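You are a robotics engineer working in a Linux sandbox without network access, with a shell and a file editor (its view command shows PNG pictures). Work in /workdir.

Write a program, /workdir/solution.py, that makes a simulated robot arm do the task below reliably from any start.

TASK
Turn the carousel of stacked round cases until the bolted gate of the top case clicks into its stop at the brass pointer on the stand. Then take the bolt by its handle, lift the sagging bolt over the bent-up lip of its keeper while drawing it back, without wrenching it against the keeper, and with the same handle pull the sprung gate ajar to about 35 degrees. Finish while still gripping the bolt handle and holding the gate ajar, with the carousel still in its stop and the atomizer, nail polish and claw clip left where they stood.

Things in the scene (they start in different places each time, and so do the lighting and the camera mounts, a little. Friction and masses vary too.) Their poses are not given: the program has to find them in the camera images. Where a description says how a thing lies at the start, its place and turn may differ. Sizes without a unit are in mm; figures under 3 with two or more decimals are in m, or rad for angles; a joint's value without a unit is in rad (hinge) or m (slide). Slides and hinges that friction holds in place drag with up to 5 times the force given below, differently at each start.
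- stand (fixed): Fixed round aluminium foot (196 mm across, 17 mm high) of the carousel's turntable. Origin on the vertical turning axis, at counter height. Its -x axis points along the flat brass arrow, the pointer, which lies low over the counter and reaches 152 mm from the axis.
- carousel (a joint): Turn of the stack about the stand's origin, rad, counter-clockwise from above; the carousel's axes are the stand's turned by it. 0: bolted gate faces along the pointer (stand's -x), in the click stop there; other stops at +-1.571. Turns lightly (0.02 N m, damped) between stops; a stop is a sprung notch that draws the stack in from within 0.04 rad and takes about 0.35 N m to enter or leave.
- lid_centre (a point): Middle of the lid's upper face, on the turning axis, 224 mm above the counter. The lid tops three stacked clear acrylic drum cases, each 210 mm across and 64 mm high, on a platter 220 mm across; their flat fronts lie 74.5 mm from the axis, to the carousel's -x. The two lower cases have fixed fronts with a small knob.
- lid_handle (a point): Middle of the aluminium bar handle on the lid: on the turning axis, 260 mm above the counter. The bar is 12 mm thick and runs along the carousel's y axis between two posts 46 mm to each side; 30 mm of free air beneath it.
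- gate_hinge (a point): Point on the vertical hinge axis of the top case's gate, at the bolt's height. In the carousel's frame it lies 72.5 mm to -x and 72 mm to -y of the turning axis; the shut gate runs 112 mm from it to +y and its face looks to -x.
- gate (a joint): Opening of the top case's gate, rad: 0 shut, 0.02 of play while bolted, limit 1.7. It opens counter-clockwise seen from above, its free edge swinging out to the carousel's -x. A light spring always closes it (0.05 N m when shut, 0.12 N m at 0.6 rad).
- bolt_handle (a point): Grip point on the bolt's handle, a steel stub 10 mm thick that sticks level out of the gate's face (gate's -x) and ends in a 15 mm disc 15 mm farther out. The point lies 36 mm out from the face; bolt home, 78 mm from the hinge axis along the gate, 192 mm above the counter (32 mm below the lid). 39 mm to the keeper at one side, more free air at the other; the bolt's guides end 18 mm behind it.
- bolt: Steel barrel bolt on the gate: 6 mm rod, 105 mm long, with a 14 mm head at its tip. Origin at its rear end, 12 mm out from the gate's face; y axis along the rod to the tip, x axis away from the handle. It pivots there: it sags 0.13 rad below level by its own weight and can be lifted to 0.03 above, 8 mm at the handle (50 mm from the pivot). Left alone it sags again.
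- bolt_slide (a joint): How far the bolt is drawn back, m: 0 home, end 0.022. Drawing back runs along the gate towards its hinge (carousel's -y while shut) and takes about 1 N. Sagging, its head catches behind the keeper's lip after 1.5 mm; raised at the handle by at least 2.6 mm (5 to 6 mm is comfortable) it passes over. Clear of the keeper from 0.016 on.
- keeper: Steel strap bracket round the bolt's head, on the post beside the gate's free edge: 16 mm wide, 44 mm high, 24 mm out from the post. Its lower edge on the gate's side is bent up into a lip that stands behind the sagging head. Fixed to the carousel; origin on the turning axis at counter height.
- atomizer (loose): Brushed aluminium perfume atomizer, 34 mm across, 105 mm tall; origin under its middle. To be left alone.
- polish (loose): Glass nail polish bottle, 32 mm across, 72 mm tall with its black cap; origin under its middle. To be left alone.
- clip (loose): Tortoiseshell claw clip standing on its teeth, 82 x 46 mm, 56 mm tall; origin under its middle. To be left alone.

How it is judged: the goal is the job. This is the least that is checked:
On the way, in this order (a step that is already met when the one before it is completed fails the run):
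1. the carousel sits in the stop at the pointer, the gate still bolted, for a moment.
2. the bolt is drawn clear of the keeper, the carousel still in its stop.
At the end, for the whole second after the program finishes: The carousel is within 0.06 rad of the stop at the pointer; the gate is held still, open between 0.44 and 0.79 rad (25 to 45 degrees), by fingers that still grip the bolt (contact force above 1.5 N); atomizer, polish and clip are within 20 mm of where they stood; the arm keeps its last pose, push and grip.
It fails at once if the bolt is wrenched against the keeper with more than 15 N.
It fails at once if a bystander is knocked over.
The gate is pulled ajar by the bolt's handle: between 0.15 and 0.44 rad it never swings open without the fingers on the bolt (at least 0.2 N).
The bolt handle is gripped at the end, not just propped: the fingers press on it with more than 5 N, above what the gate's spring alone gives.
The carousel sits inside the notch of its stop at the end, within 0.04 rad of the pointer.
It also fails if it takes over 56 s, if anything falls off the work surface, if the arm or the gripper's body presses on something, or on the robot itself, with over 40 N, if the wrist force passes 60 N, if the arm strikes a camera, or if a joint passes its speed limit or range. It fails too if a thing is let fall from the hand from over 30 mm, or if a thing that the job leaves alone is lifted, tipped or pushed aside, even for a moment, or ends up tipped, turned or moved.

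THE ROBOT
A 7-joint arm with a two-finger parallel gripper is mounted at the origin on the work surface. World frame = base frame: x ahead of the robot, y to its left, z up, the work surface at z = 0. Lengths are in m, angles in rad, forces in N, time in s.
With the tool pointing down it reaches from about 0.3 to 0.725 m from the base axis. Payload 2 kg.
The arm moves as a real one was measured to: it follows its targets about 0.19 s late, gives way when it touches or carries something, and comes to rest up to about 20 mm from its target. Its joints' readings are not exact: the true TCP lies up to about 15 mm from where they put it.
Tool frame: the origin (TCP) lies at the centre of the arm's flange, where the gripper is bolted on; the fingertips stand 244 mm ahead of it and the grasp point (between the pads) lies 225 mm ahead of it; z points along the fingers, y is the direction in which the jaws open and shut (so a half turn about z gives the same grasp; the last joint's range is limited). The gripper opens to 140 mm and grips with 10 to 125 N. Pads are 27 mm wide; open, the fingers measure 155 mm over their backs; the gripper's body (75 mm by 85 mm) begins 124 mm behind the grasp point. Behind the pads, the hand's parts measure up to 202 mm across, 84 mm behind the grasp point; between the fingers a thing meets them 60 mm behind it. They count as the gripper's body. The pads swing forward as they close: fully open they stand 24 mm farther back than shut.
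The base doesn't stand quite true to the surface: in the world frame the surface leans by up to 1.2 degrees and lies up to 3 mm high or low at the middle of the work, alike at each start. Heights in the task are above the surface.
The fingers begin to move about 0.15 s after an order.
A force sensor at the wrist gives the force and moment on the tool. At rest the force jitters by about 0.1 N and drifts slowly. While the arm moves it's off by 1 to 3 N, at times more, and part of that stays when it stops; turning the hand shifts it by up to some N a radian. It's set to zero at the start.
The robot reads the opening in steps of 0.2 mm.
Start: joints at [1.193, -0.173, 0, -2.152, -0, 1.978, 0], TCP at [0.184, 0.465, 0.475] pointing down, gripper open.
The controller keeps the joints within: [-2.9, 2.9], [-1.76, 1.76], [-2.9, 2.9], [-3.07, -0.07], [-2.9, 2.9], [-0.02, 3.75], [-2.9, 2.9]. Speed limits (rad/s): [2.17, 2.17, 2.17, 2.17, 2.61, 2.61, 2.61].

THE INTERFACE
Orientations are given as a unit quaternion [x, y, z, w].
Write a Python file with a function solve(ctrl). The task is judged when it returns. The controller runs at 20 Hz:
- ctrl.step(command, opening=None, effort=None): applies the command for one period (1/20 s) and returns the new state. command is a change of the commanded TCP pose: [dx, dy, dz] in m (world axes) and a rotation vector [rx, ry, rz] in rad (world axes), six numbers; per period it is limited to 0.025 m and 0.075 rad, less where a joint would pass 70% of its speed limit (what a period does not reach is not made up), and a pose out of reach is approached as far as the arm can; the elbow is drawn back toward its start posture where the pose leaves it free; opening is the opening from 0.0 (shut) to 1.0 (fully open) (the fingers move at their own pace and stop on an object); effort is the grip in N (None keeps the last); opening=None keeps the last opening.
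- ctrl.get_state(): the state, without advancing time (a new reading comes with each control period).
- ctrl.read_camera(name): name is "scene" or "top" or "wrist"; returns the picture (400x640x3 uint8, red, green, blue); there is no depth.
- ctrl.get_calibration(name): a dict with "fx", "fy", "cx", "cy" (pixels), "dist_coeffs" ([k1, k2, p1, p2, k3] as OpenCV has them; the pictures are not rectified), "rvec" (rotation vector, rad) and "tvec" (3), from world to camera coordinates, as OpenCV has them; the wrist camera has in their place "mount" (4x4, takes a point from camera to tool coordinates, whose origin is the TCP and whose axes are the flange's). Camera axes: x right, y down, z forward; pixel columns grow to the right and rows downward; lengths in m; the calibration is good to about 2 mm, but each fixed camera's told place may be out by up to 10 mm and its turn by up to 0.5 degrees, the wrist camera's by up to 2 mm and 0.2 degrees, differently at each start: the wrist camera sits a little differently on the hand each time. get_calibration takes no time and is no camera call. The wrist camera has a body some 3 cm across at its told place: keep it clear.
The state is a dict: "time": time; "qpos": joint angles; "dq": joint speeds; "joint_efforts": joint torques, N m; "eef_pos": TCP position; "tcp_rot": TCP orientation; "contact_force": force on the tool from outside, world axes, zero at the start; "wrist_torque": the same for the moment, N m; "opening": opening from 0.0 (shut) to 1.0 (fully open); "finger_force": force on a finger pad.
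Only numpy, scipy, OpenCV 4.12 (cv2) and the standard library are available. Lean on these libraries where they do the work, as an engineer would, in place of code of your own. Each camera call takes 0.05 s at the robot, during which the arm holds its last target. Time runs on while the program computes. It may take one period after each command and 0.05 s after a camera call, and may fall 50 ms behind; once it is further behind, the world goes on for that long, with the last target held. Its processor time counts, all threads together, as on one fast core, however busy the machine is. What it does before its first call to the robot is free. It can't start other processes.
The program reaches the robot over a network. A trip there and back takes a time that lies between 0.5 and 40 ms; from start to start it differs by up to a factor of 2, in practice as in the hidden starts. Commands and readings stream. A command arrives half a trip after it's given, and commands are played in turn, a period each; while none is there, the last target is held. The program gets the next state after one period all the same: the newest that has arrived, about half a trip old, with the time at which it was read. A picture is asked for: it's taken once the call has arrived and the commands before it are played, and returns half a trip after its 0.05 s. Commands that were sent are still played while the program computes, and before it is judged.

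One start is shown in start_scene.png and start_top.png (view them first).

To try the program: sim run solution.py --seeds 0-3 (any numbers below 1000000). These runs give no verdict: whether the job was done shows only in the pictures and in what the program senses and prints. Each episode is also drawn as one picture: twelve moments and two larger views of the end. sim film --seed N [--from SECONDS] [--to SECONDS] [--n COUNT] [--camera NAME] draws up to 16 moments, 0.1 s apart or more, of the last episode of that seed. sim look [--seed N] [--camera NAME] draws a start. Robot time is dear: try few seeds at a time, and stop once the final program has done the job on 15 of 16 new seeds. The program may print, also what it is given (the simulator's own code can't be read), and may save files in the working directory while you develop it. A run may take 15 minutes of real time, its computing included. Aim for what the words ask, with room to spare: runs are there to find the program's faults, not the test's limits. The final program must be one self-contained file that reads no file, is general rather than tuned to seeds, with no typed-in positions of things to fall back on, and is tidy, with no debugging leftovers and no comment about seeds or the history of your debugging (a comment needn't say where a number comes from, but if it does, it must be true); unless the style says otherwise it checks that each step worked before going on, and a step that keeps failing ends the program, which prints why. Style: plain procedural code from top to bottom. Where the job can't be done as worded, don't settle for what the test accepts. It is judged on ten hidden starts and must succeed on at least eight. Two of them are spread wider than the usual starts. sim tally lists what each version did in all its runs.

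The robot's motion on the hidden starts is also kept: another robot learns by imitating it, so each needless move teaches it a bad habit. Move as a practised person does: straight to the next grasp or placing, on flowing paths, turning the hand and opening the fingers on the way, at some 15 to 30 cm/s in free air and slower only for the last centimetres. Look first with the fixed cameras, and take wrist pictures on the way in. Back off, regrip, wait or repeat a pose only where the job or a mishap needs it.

View /workdir/start_scene.png

View /workdir/start_top.png

```bash
cd /workdir; ls -la; sim --help; sim run --help; sim look --help; sim film --help; nproc; python3 -V
```

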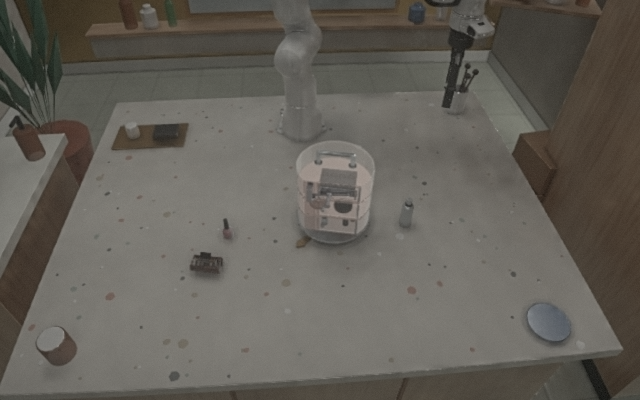

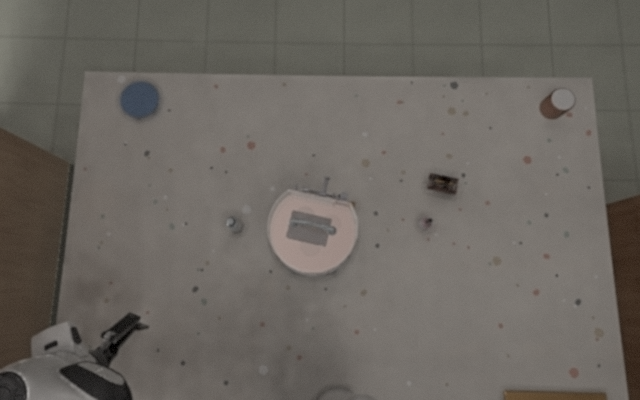

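```text
total 592
drwxr-xr-x  3 agent agent   4096 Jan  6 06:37 .
drwxr-xr-x 23 root  root    4096 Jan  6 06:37 ..
drwxr-xr-x  2 agent agent   4096 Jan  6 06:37 pics
-rw-r--r--  1 agent agent 305363 Jan  1  1970 start_scene.png
-rw-r--r--  1 agent agent 284295 Jan  1  1970 start_top.png
usage: sim [-h] {run,look,film,tally} ...

positional arguments:
  {run,look,film,tally}

options:
  -h, --help            show this help message and exit
usage: sim run [-h] [--seeds SEEDS] [--film] program

positional arguments:
  program

options:
  -h, --help     show this help message and exit
  --seeds SEEDS
  --film
usage: sim look [-h] [--seed SEED] [--camera CAMERA]

options:
  -h, --help       show this help message and exit
  --seed SEED
  --camera CAMERA
usage: sim film [-h] [--seed SEED] [--from START] [--to STOP] [--n N]
                [--camera CAMERA]

options:
  -h, --help       show this help message and exit
  --seed SEED
  --from START
  --to STOP
  --n N
  --camera CAMERA
4
Python 3.13.15
```

```bash
cd /workdir; for s in 0 1 2; do sim look --seed $s; done; sim look --seed 0 --camera wrist; sim look --seed 0 --camera foo; ls -la pics; sim tally; python3 -c "import cv2,scipy,matplotlib"; pip list 2>/dev/null
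```

```text
picture: /workdir/pics/look_1.png
picture: /workdir/pics/look_2.png
picture: /workdir/pics/look_3.png
picture: /workdir/pics/look_4.png
total 1244
drwxr-xr-x 2 agent agent   4096 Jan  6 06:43 .
drwxr-xr-x 3 agent agent   4096 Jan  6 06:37 ..
-rw-r--r-- 1 agent agent 305705 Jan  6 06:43 look_1.png
-rw-r--r-- 1 agent agent 306383 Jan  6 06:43 look_2.png
-rw-r--r-- 1 agent agent 311153 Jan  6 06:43 look_3.png
-rw-r--r-- 1 agent agent 336210 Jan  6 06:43 look_4.png
no runs yet
refused: cameras: scene, top, wrist
Traceback (most recent call last):
  File "<string>", line 1, in <module>
    import cv2,scipy,matplotlib
ModuleNotFoundError: No module named 'matplotlib'
```

```bash
cd /workdir; mkdir -p d; cat > grab.py <<'E'
import numpy as np, cv2, pickle, time, os
def solve(ctrl):
    d={'state':ctrl.get_state()}
    for c in ['scene','top','wrist']:
        d[c]=[ctrl.read_camera(c) for _ in range(3)]
        d[c+'_cal']=ctrl.get_calibration(c)
    n=len([f for f in os.listdir('d') if f.startswith('g')])
    pickle.dump(d,open('d/g%d_%d.pkl'%(n,int(time.time()*1000)%100000),'wb'))
    print(n,d['state'],d['scene_cal'],d['top_cal'],d['wrist_cal'],ctrl.get_state()['time'])
E
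time sim run grab.py --seeds 0-1; ls d pics
```

View /workdir/pics/look_4.png

```text
seed 0: ran (1.79 s)
  peaks (forces smoothed over 0.04 s; joint_speed as a share of its limit): {'wrist_N': 0.03, 'joint_speed': 0.0}
  printed:
    0 {'time': 0.0, 'qpos': array([ 1.19299236e+00, -1.70522475e-01,  1.46571988e-05, -2.15255991e+00,
           -1.44002638e-07,  1.97839748e+00,  1.45904891e-05]), 'dq': array([-0.00364092, -0.00169496, -0.00308603, -0.00010026,  0.00178075,
            0.00543474,  0.00043351]), 'joint_efforts': array([-1.32024452e-02, -2.59021352e+01, -1.69894079e-01,  2.42654855e+01,
            6.52257945e-01,  2.66101690e+00, -2.71254581e-02]), 'eef_pos': array([0.1845262 , 0.46497593, 0.47324988]), 'tcp_rot': array([ 0.82730761,  0.56174622, -0.00150493,  0.00102347]), 'contact_force': array([0., 0., 0.]), 'wrist_torque': array([-0.00152784, -0.00098826, -0.00229811]), 'finger_force': 0.0, 'opening': 0.9999428571428571} {'fx': 450.23669147334414, 'fy': 450.23669147334414, 'cx': 321.9249282998868, 'cy': 198.72801699666587, 'dist_coeffs': array([-0.07298039,  0.        ,  0.        ,  0.        ,  0.        ]), 'rvec': array([ 1.85859676,  1.66425113, -0.67124327]), 'tvec': array([-0.10405547, -0.27225906,  1.68981133])} {'fx': 471.2343614004879, 'fy': 471.2343614004879, 'cx': 323.8404703658501, 'cy': 196.64517456141817, 'dist_coeffs': array([0.04217892, 0.        , 0.        , 0.        , 0.        ]), 'rvec': array([ 2.09044166, -2.14885557,  0.22921247]), 'tvec': array([0.0428472 , 0.58252264, 1.19500966])} {'fx': 345.5184002600462, 'fy': 345.5184002600462, 'cx': 319.6357030597296, 'cy': 195.0982946340635, 'dist_coeffs': array([-0.06064501,  0.        ,  0.        ,  0.        ,  0.        ]), 'mount': array([[-1.38369901e-03,  9.74850051e-01,  2.22857496e-01,
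            -7.53571345e-02],
           [-9.99999043e-01, -1.35179541e-03, -2.95704040e-04,
            -1.61744573e-02],
           [ 1.29906427e-05, -2.22857692e-01,  9.74850988e-01,
             1.98157307e-02],
           [ 0.00000000e+00,  0.00000000e+00,  0.00000000e+00,
             1.00000000e+00]])} 0.4917
seed 1: ran (1.82 s)
  peaks (forces smoothed over 0.04 s; joint_speed as a share of its limit): {'wrist_N': 0.03, 'joint_speed': 0.0}
  printed:
    1 {'time': 0.0, 'qpos': array([ 1.19300166e+00, -1.70513952e-01,  1.68869376e-06, -2.15256916e+00,
            2.48289581e-06,  1.97842208e+00, -3.78997993e-06]), 'dq': array([-0.00311369, -0.00035599,  0.00379267,  0.00301879,  0.00223332,
            0.00269802,  0.00146645]), 'joint_efforts': array([-1.02893822e-02, -2.58804592e+01, -1.59473657e-01,  2.42912883e+01,
            6.71566610e-01,  2.66934198e+00, -2.74648453e-02]), 'eef_pos': array([0.18452873, 0.46497721, 0.47324339]), 'tcp_rot': array([ 0.82730372,  0.56175195, -0.00150342,  0.00101963]), 'contact_force': array([0., 0., 0.]), 'wrist_torque': array([ 0.0022678 , -0.00518863,  0.00153511]), 'finger_force': 0.0, 'opening': 0.9999428571428571} {'fx': 450.23669147334414, 'fy': 450.23669147334414, 'cx': 321.9249282998868, 'cy': 198.72801699666587, 'dist_coeffs': array([-0.07298039,  0.        ,  0.        ,  0.        ,  0.        ]), 'rvec': array([ 1.86730672,  1.6201538 , -0.66920034]), 'tvec': array([-0.12908013, -0.27329088,  1.66674217])} {'fx': 471.2343614004879, 'fy': 471.2343614004879, 'cx': 323.8404703658501, 'cy': 196.64517456141817, 'dist_coeffs': array([0.04217892, 0.        , 0.        , 0.        , 0.        ]), 'rvec': array([ 2.06880815, -2.15357714,  0.22846081]), 'tvec': array([0.07041639, 0.57291859, 1.21211004])} {'fx': 345.5184002600462, 'fy': 345.5184002600462, 'cx': 319.6357030597296, 'cy': 195.0982946340635, 'dist_coeffs': array([-0.06064501,  0.        ,  0.        ,  0.        ,  0.        ]), 'mount': array([[-1.38369901e-03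,  9.74850051e-01,  2.22857496e-01,
            -7.53570510e-02],
           [-9.99999043e-01, -1.35179541e-03, -2.95704040e-04,
            -1.61748253e-02],
           [ 1.29906427e-05, -2.22857692e-01,  9.74850988e-01,
             1.98139770e-02],
           [ 0.00000000e+00,  0.00000000e+00,  0.00000000e+00,
             1.00000000e+00]])} 0.5167
2 run
d:
g0_6233.pkl
g1_6269.pkl

pics:
look_1.png
look_2.png
look_3.png
look_4.png

real	0m4.318s
user	0m0.024s
sys	0m0.008s
```

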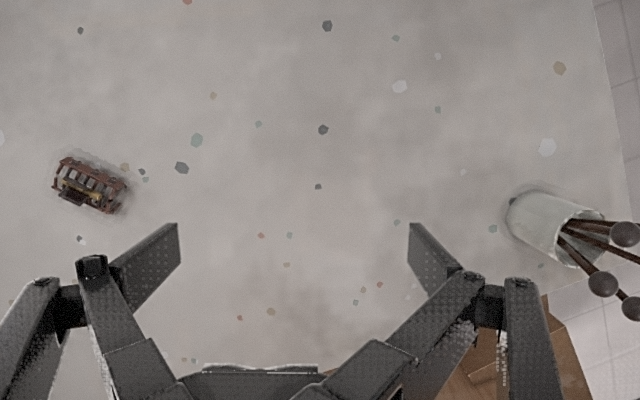

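```bash
cd /workdir; sed -i '/print/d' grab.py; for s in $(seq 2 15); do sim run grab.py --seeds $s >/dev/null; done; cd d; for f in g*_*.pkl; do mv $f ${f%%_*}.pkl; done; cd ..; cat > mont.py <<'E'
import pickle,cv2,numpy as np
for cam in ['scene','top']:
    T=[]
    for i in range(16):
        d=pickle.load(open(f'd/g{i}.pkl','rb'))
        im=np.mean(d[cam],0).astype(np.uint8)
        c=d[cam+'_cal'];R=cv2.Rodrigues(c['rvec'])[0]
        if i<4:print(cam,-R.T@c['tvec'])
        im=im[90:310,170:470] if cam=='scene' else im[120:340,170:470]
        im=cv2.resize(im,None,fx=1.6,fy=1.6,interpolation=cv2.INTER_CUBIC);cv2.putText(im,str(i),(5,20),0,.7,(255,255,0),2);T.append(im)
    cv2.imwrite(f'pics/m_{cam}.png',np.vstack([np.hstack(T[i:i+4]) for i in range(0,16,4)])[...,::-1])
E
python3 mont.py
```

View /workdir/pics/m_scene.png

View /workdir/pics/m_top.png

```text
scene [ 1.36719375 -0.03969747  1.03422446]
scene [ 1.37155992 -0.06044039  0.99224463]
scene [ 1.38515177 -0.03053377  1.01585083]
scene [ 1.38568332 -0.04505164  1.01758502]
top [0.330547   0.04553309 1.28758768]
top [0.30816077 0.0578266  1.30541103]
top [0.32313293 0.07298318 1.31495492]
top [0.33569774 0.05643561 1.31516995]
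```

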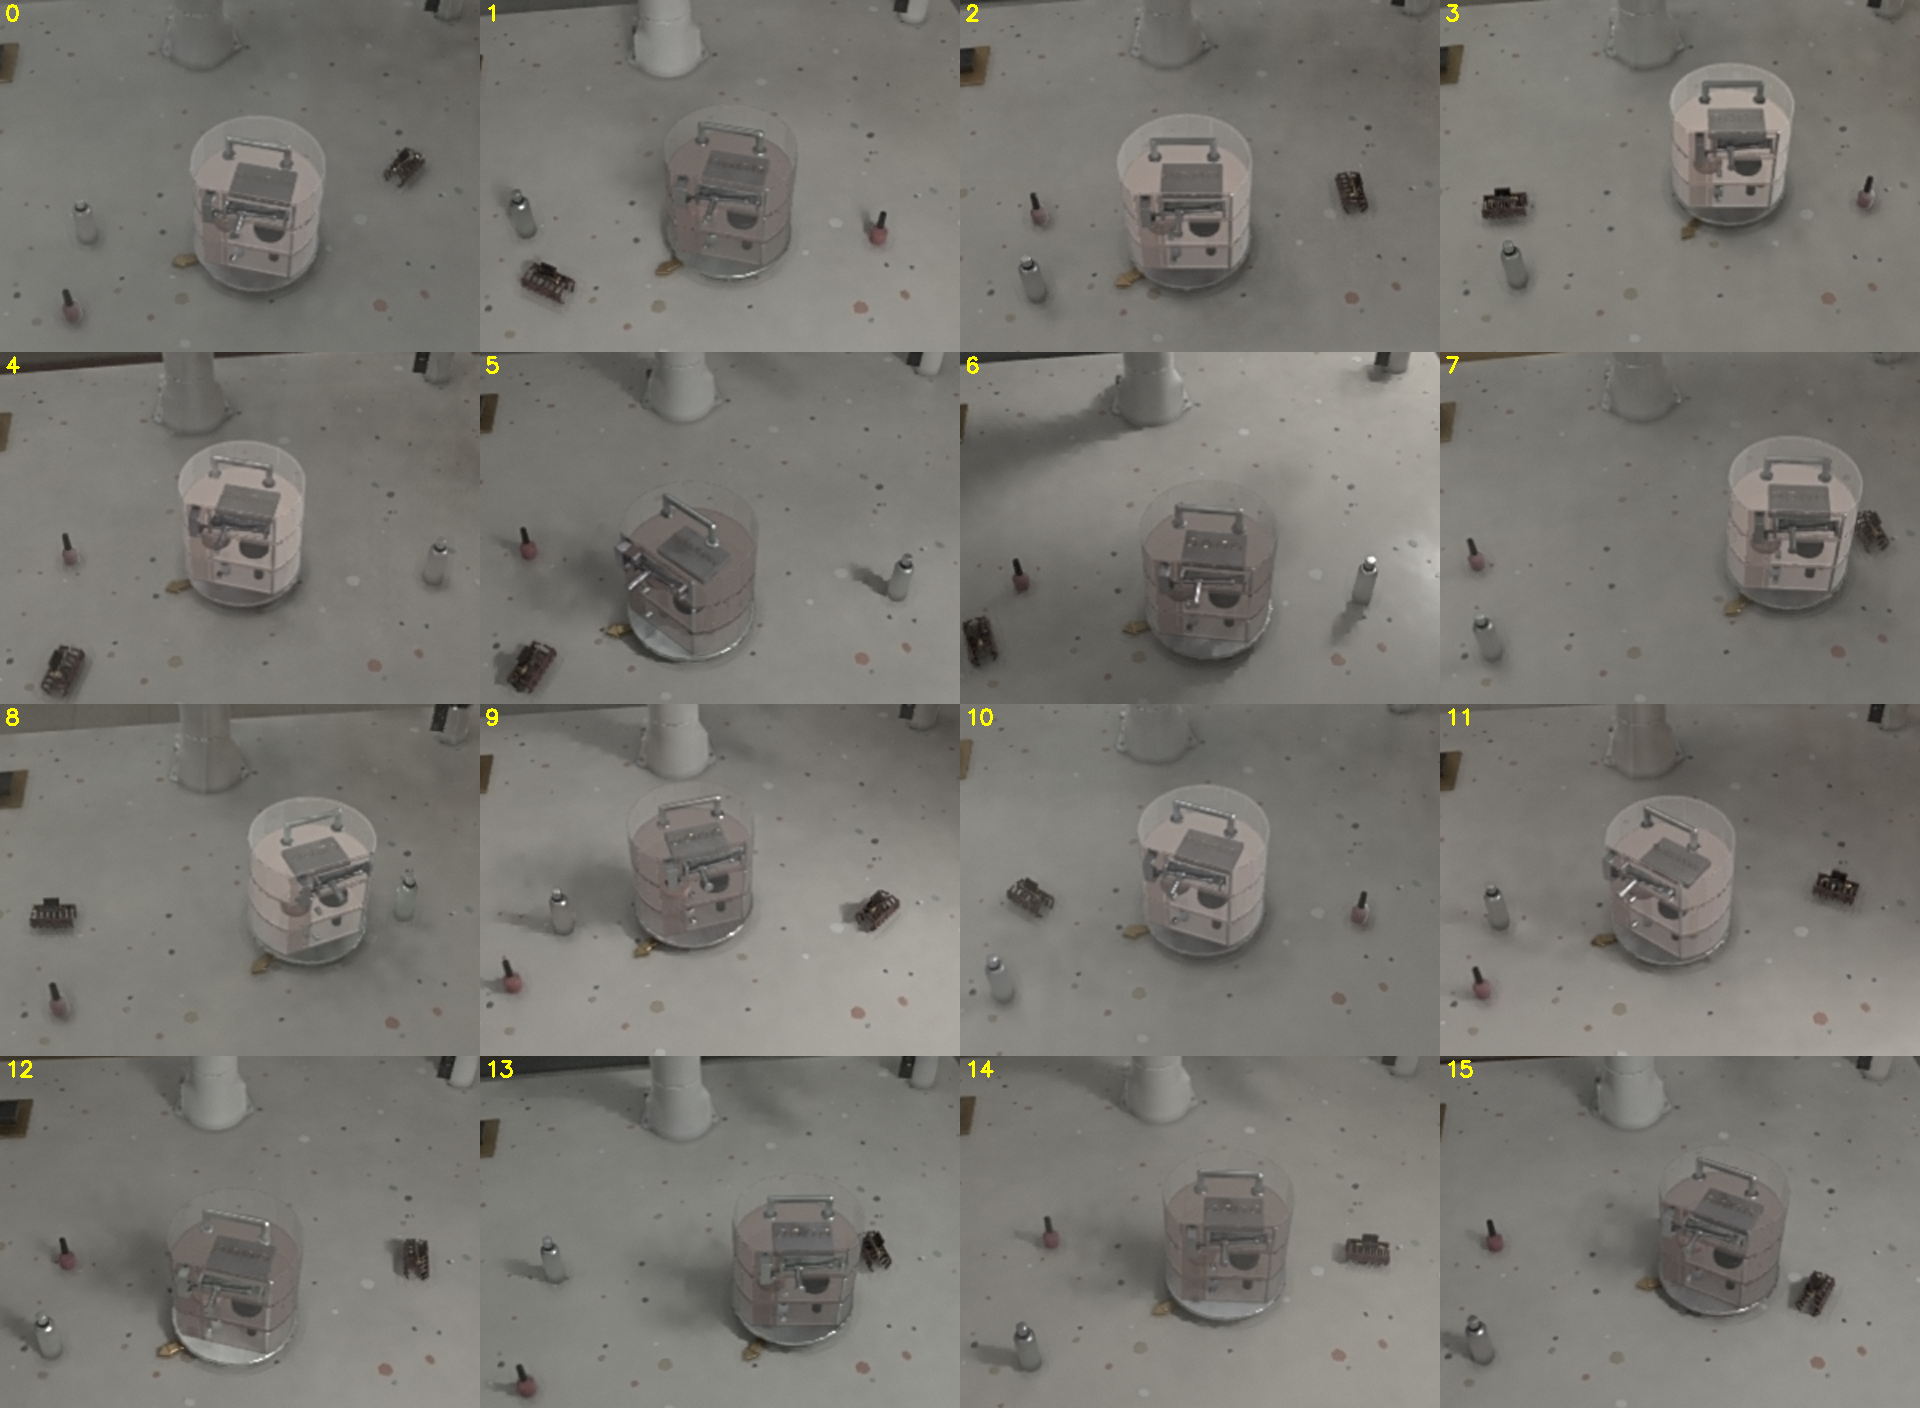

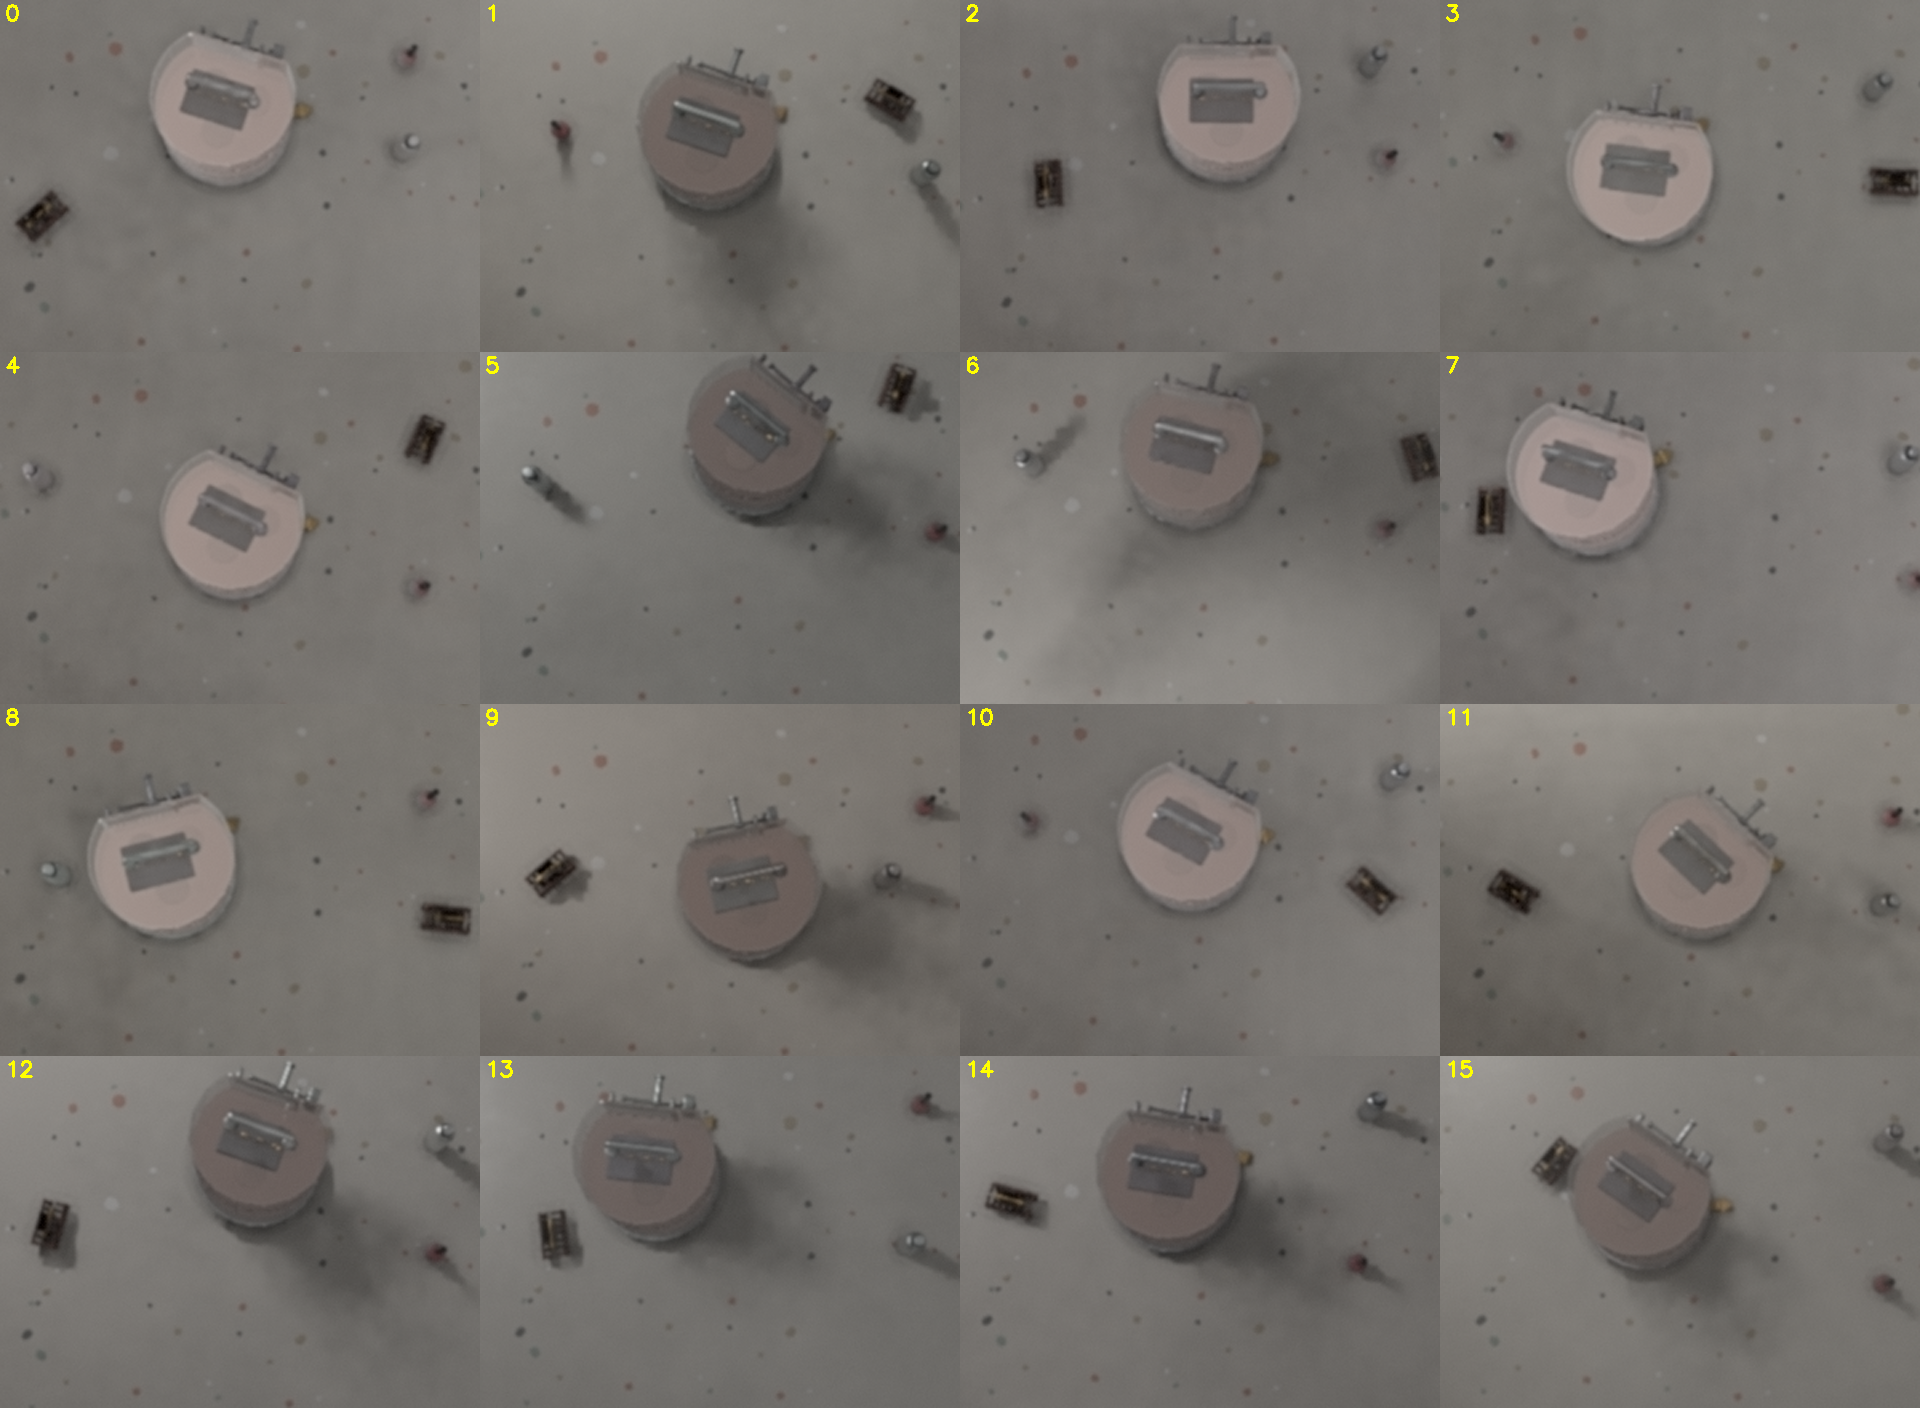

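```bash
cd /workdir; cat > z.py <<'E'
import pickle,cv2,numpy as np
rows=[]
for cam in ['scene','top']:
  T=[]
  for i,(a,b) in zip([2,5,12],[((311,215),(338,188)),((303,225),(343,172)),((317,228),(332,176))]):
    d=pickle.load(open(f'd/g{i}.pkl','rb'));im=np.mean(d[cam],0)
    u,v=a if cam=='scene' else b
    T.append(cv2.resize(np.clip(im[v-64:v+64,u-64:u+64]*1.5,0,255).astype(np.uint8),None,fx=5,fy=5,interpolation=cv2.INTER_CUBIC))
  rows.append(np.hstack(T))
cv2.imwrite('pics/z.png',np.vstack(rows)[...,::-1])
print(np.std(d['top'][0].astype(float)-d['top'][1])/1.41)
E
python3 z.py; ls d
```

View /workdir/pics/z.png

```text
1.6383013754165956
g0.pkl
g1.pkl
g10.pkl
g11.pkl
g12.pkl
g13.pkl
g14.pkl
g15.pkl
g2.pkl
g3.pkl
g4.pkl
g5.pkl
g6.pkl
g7.pkl
g8.pkl
g9.pkl
```

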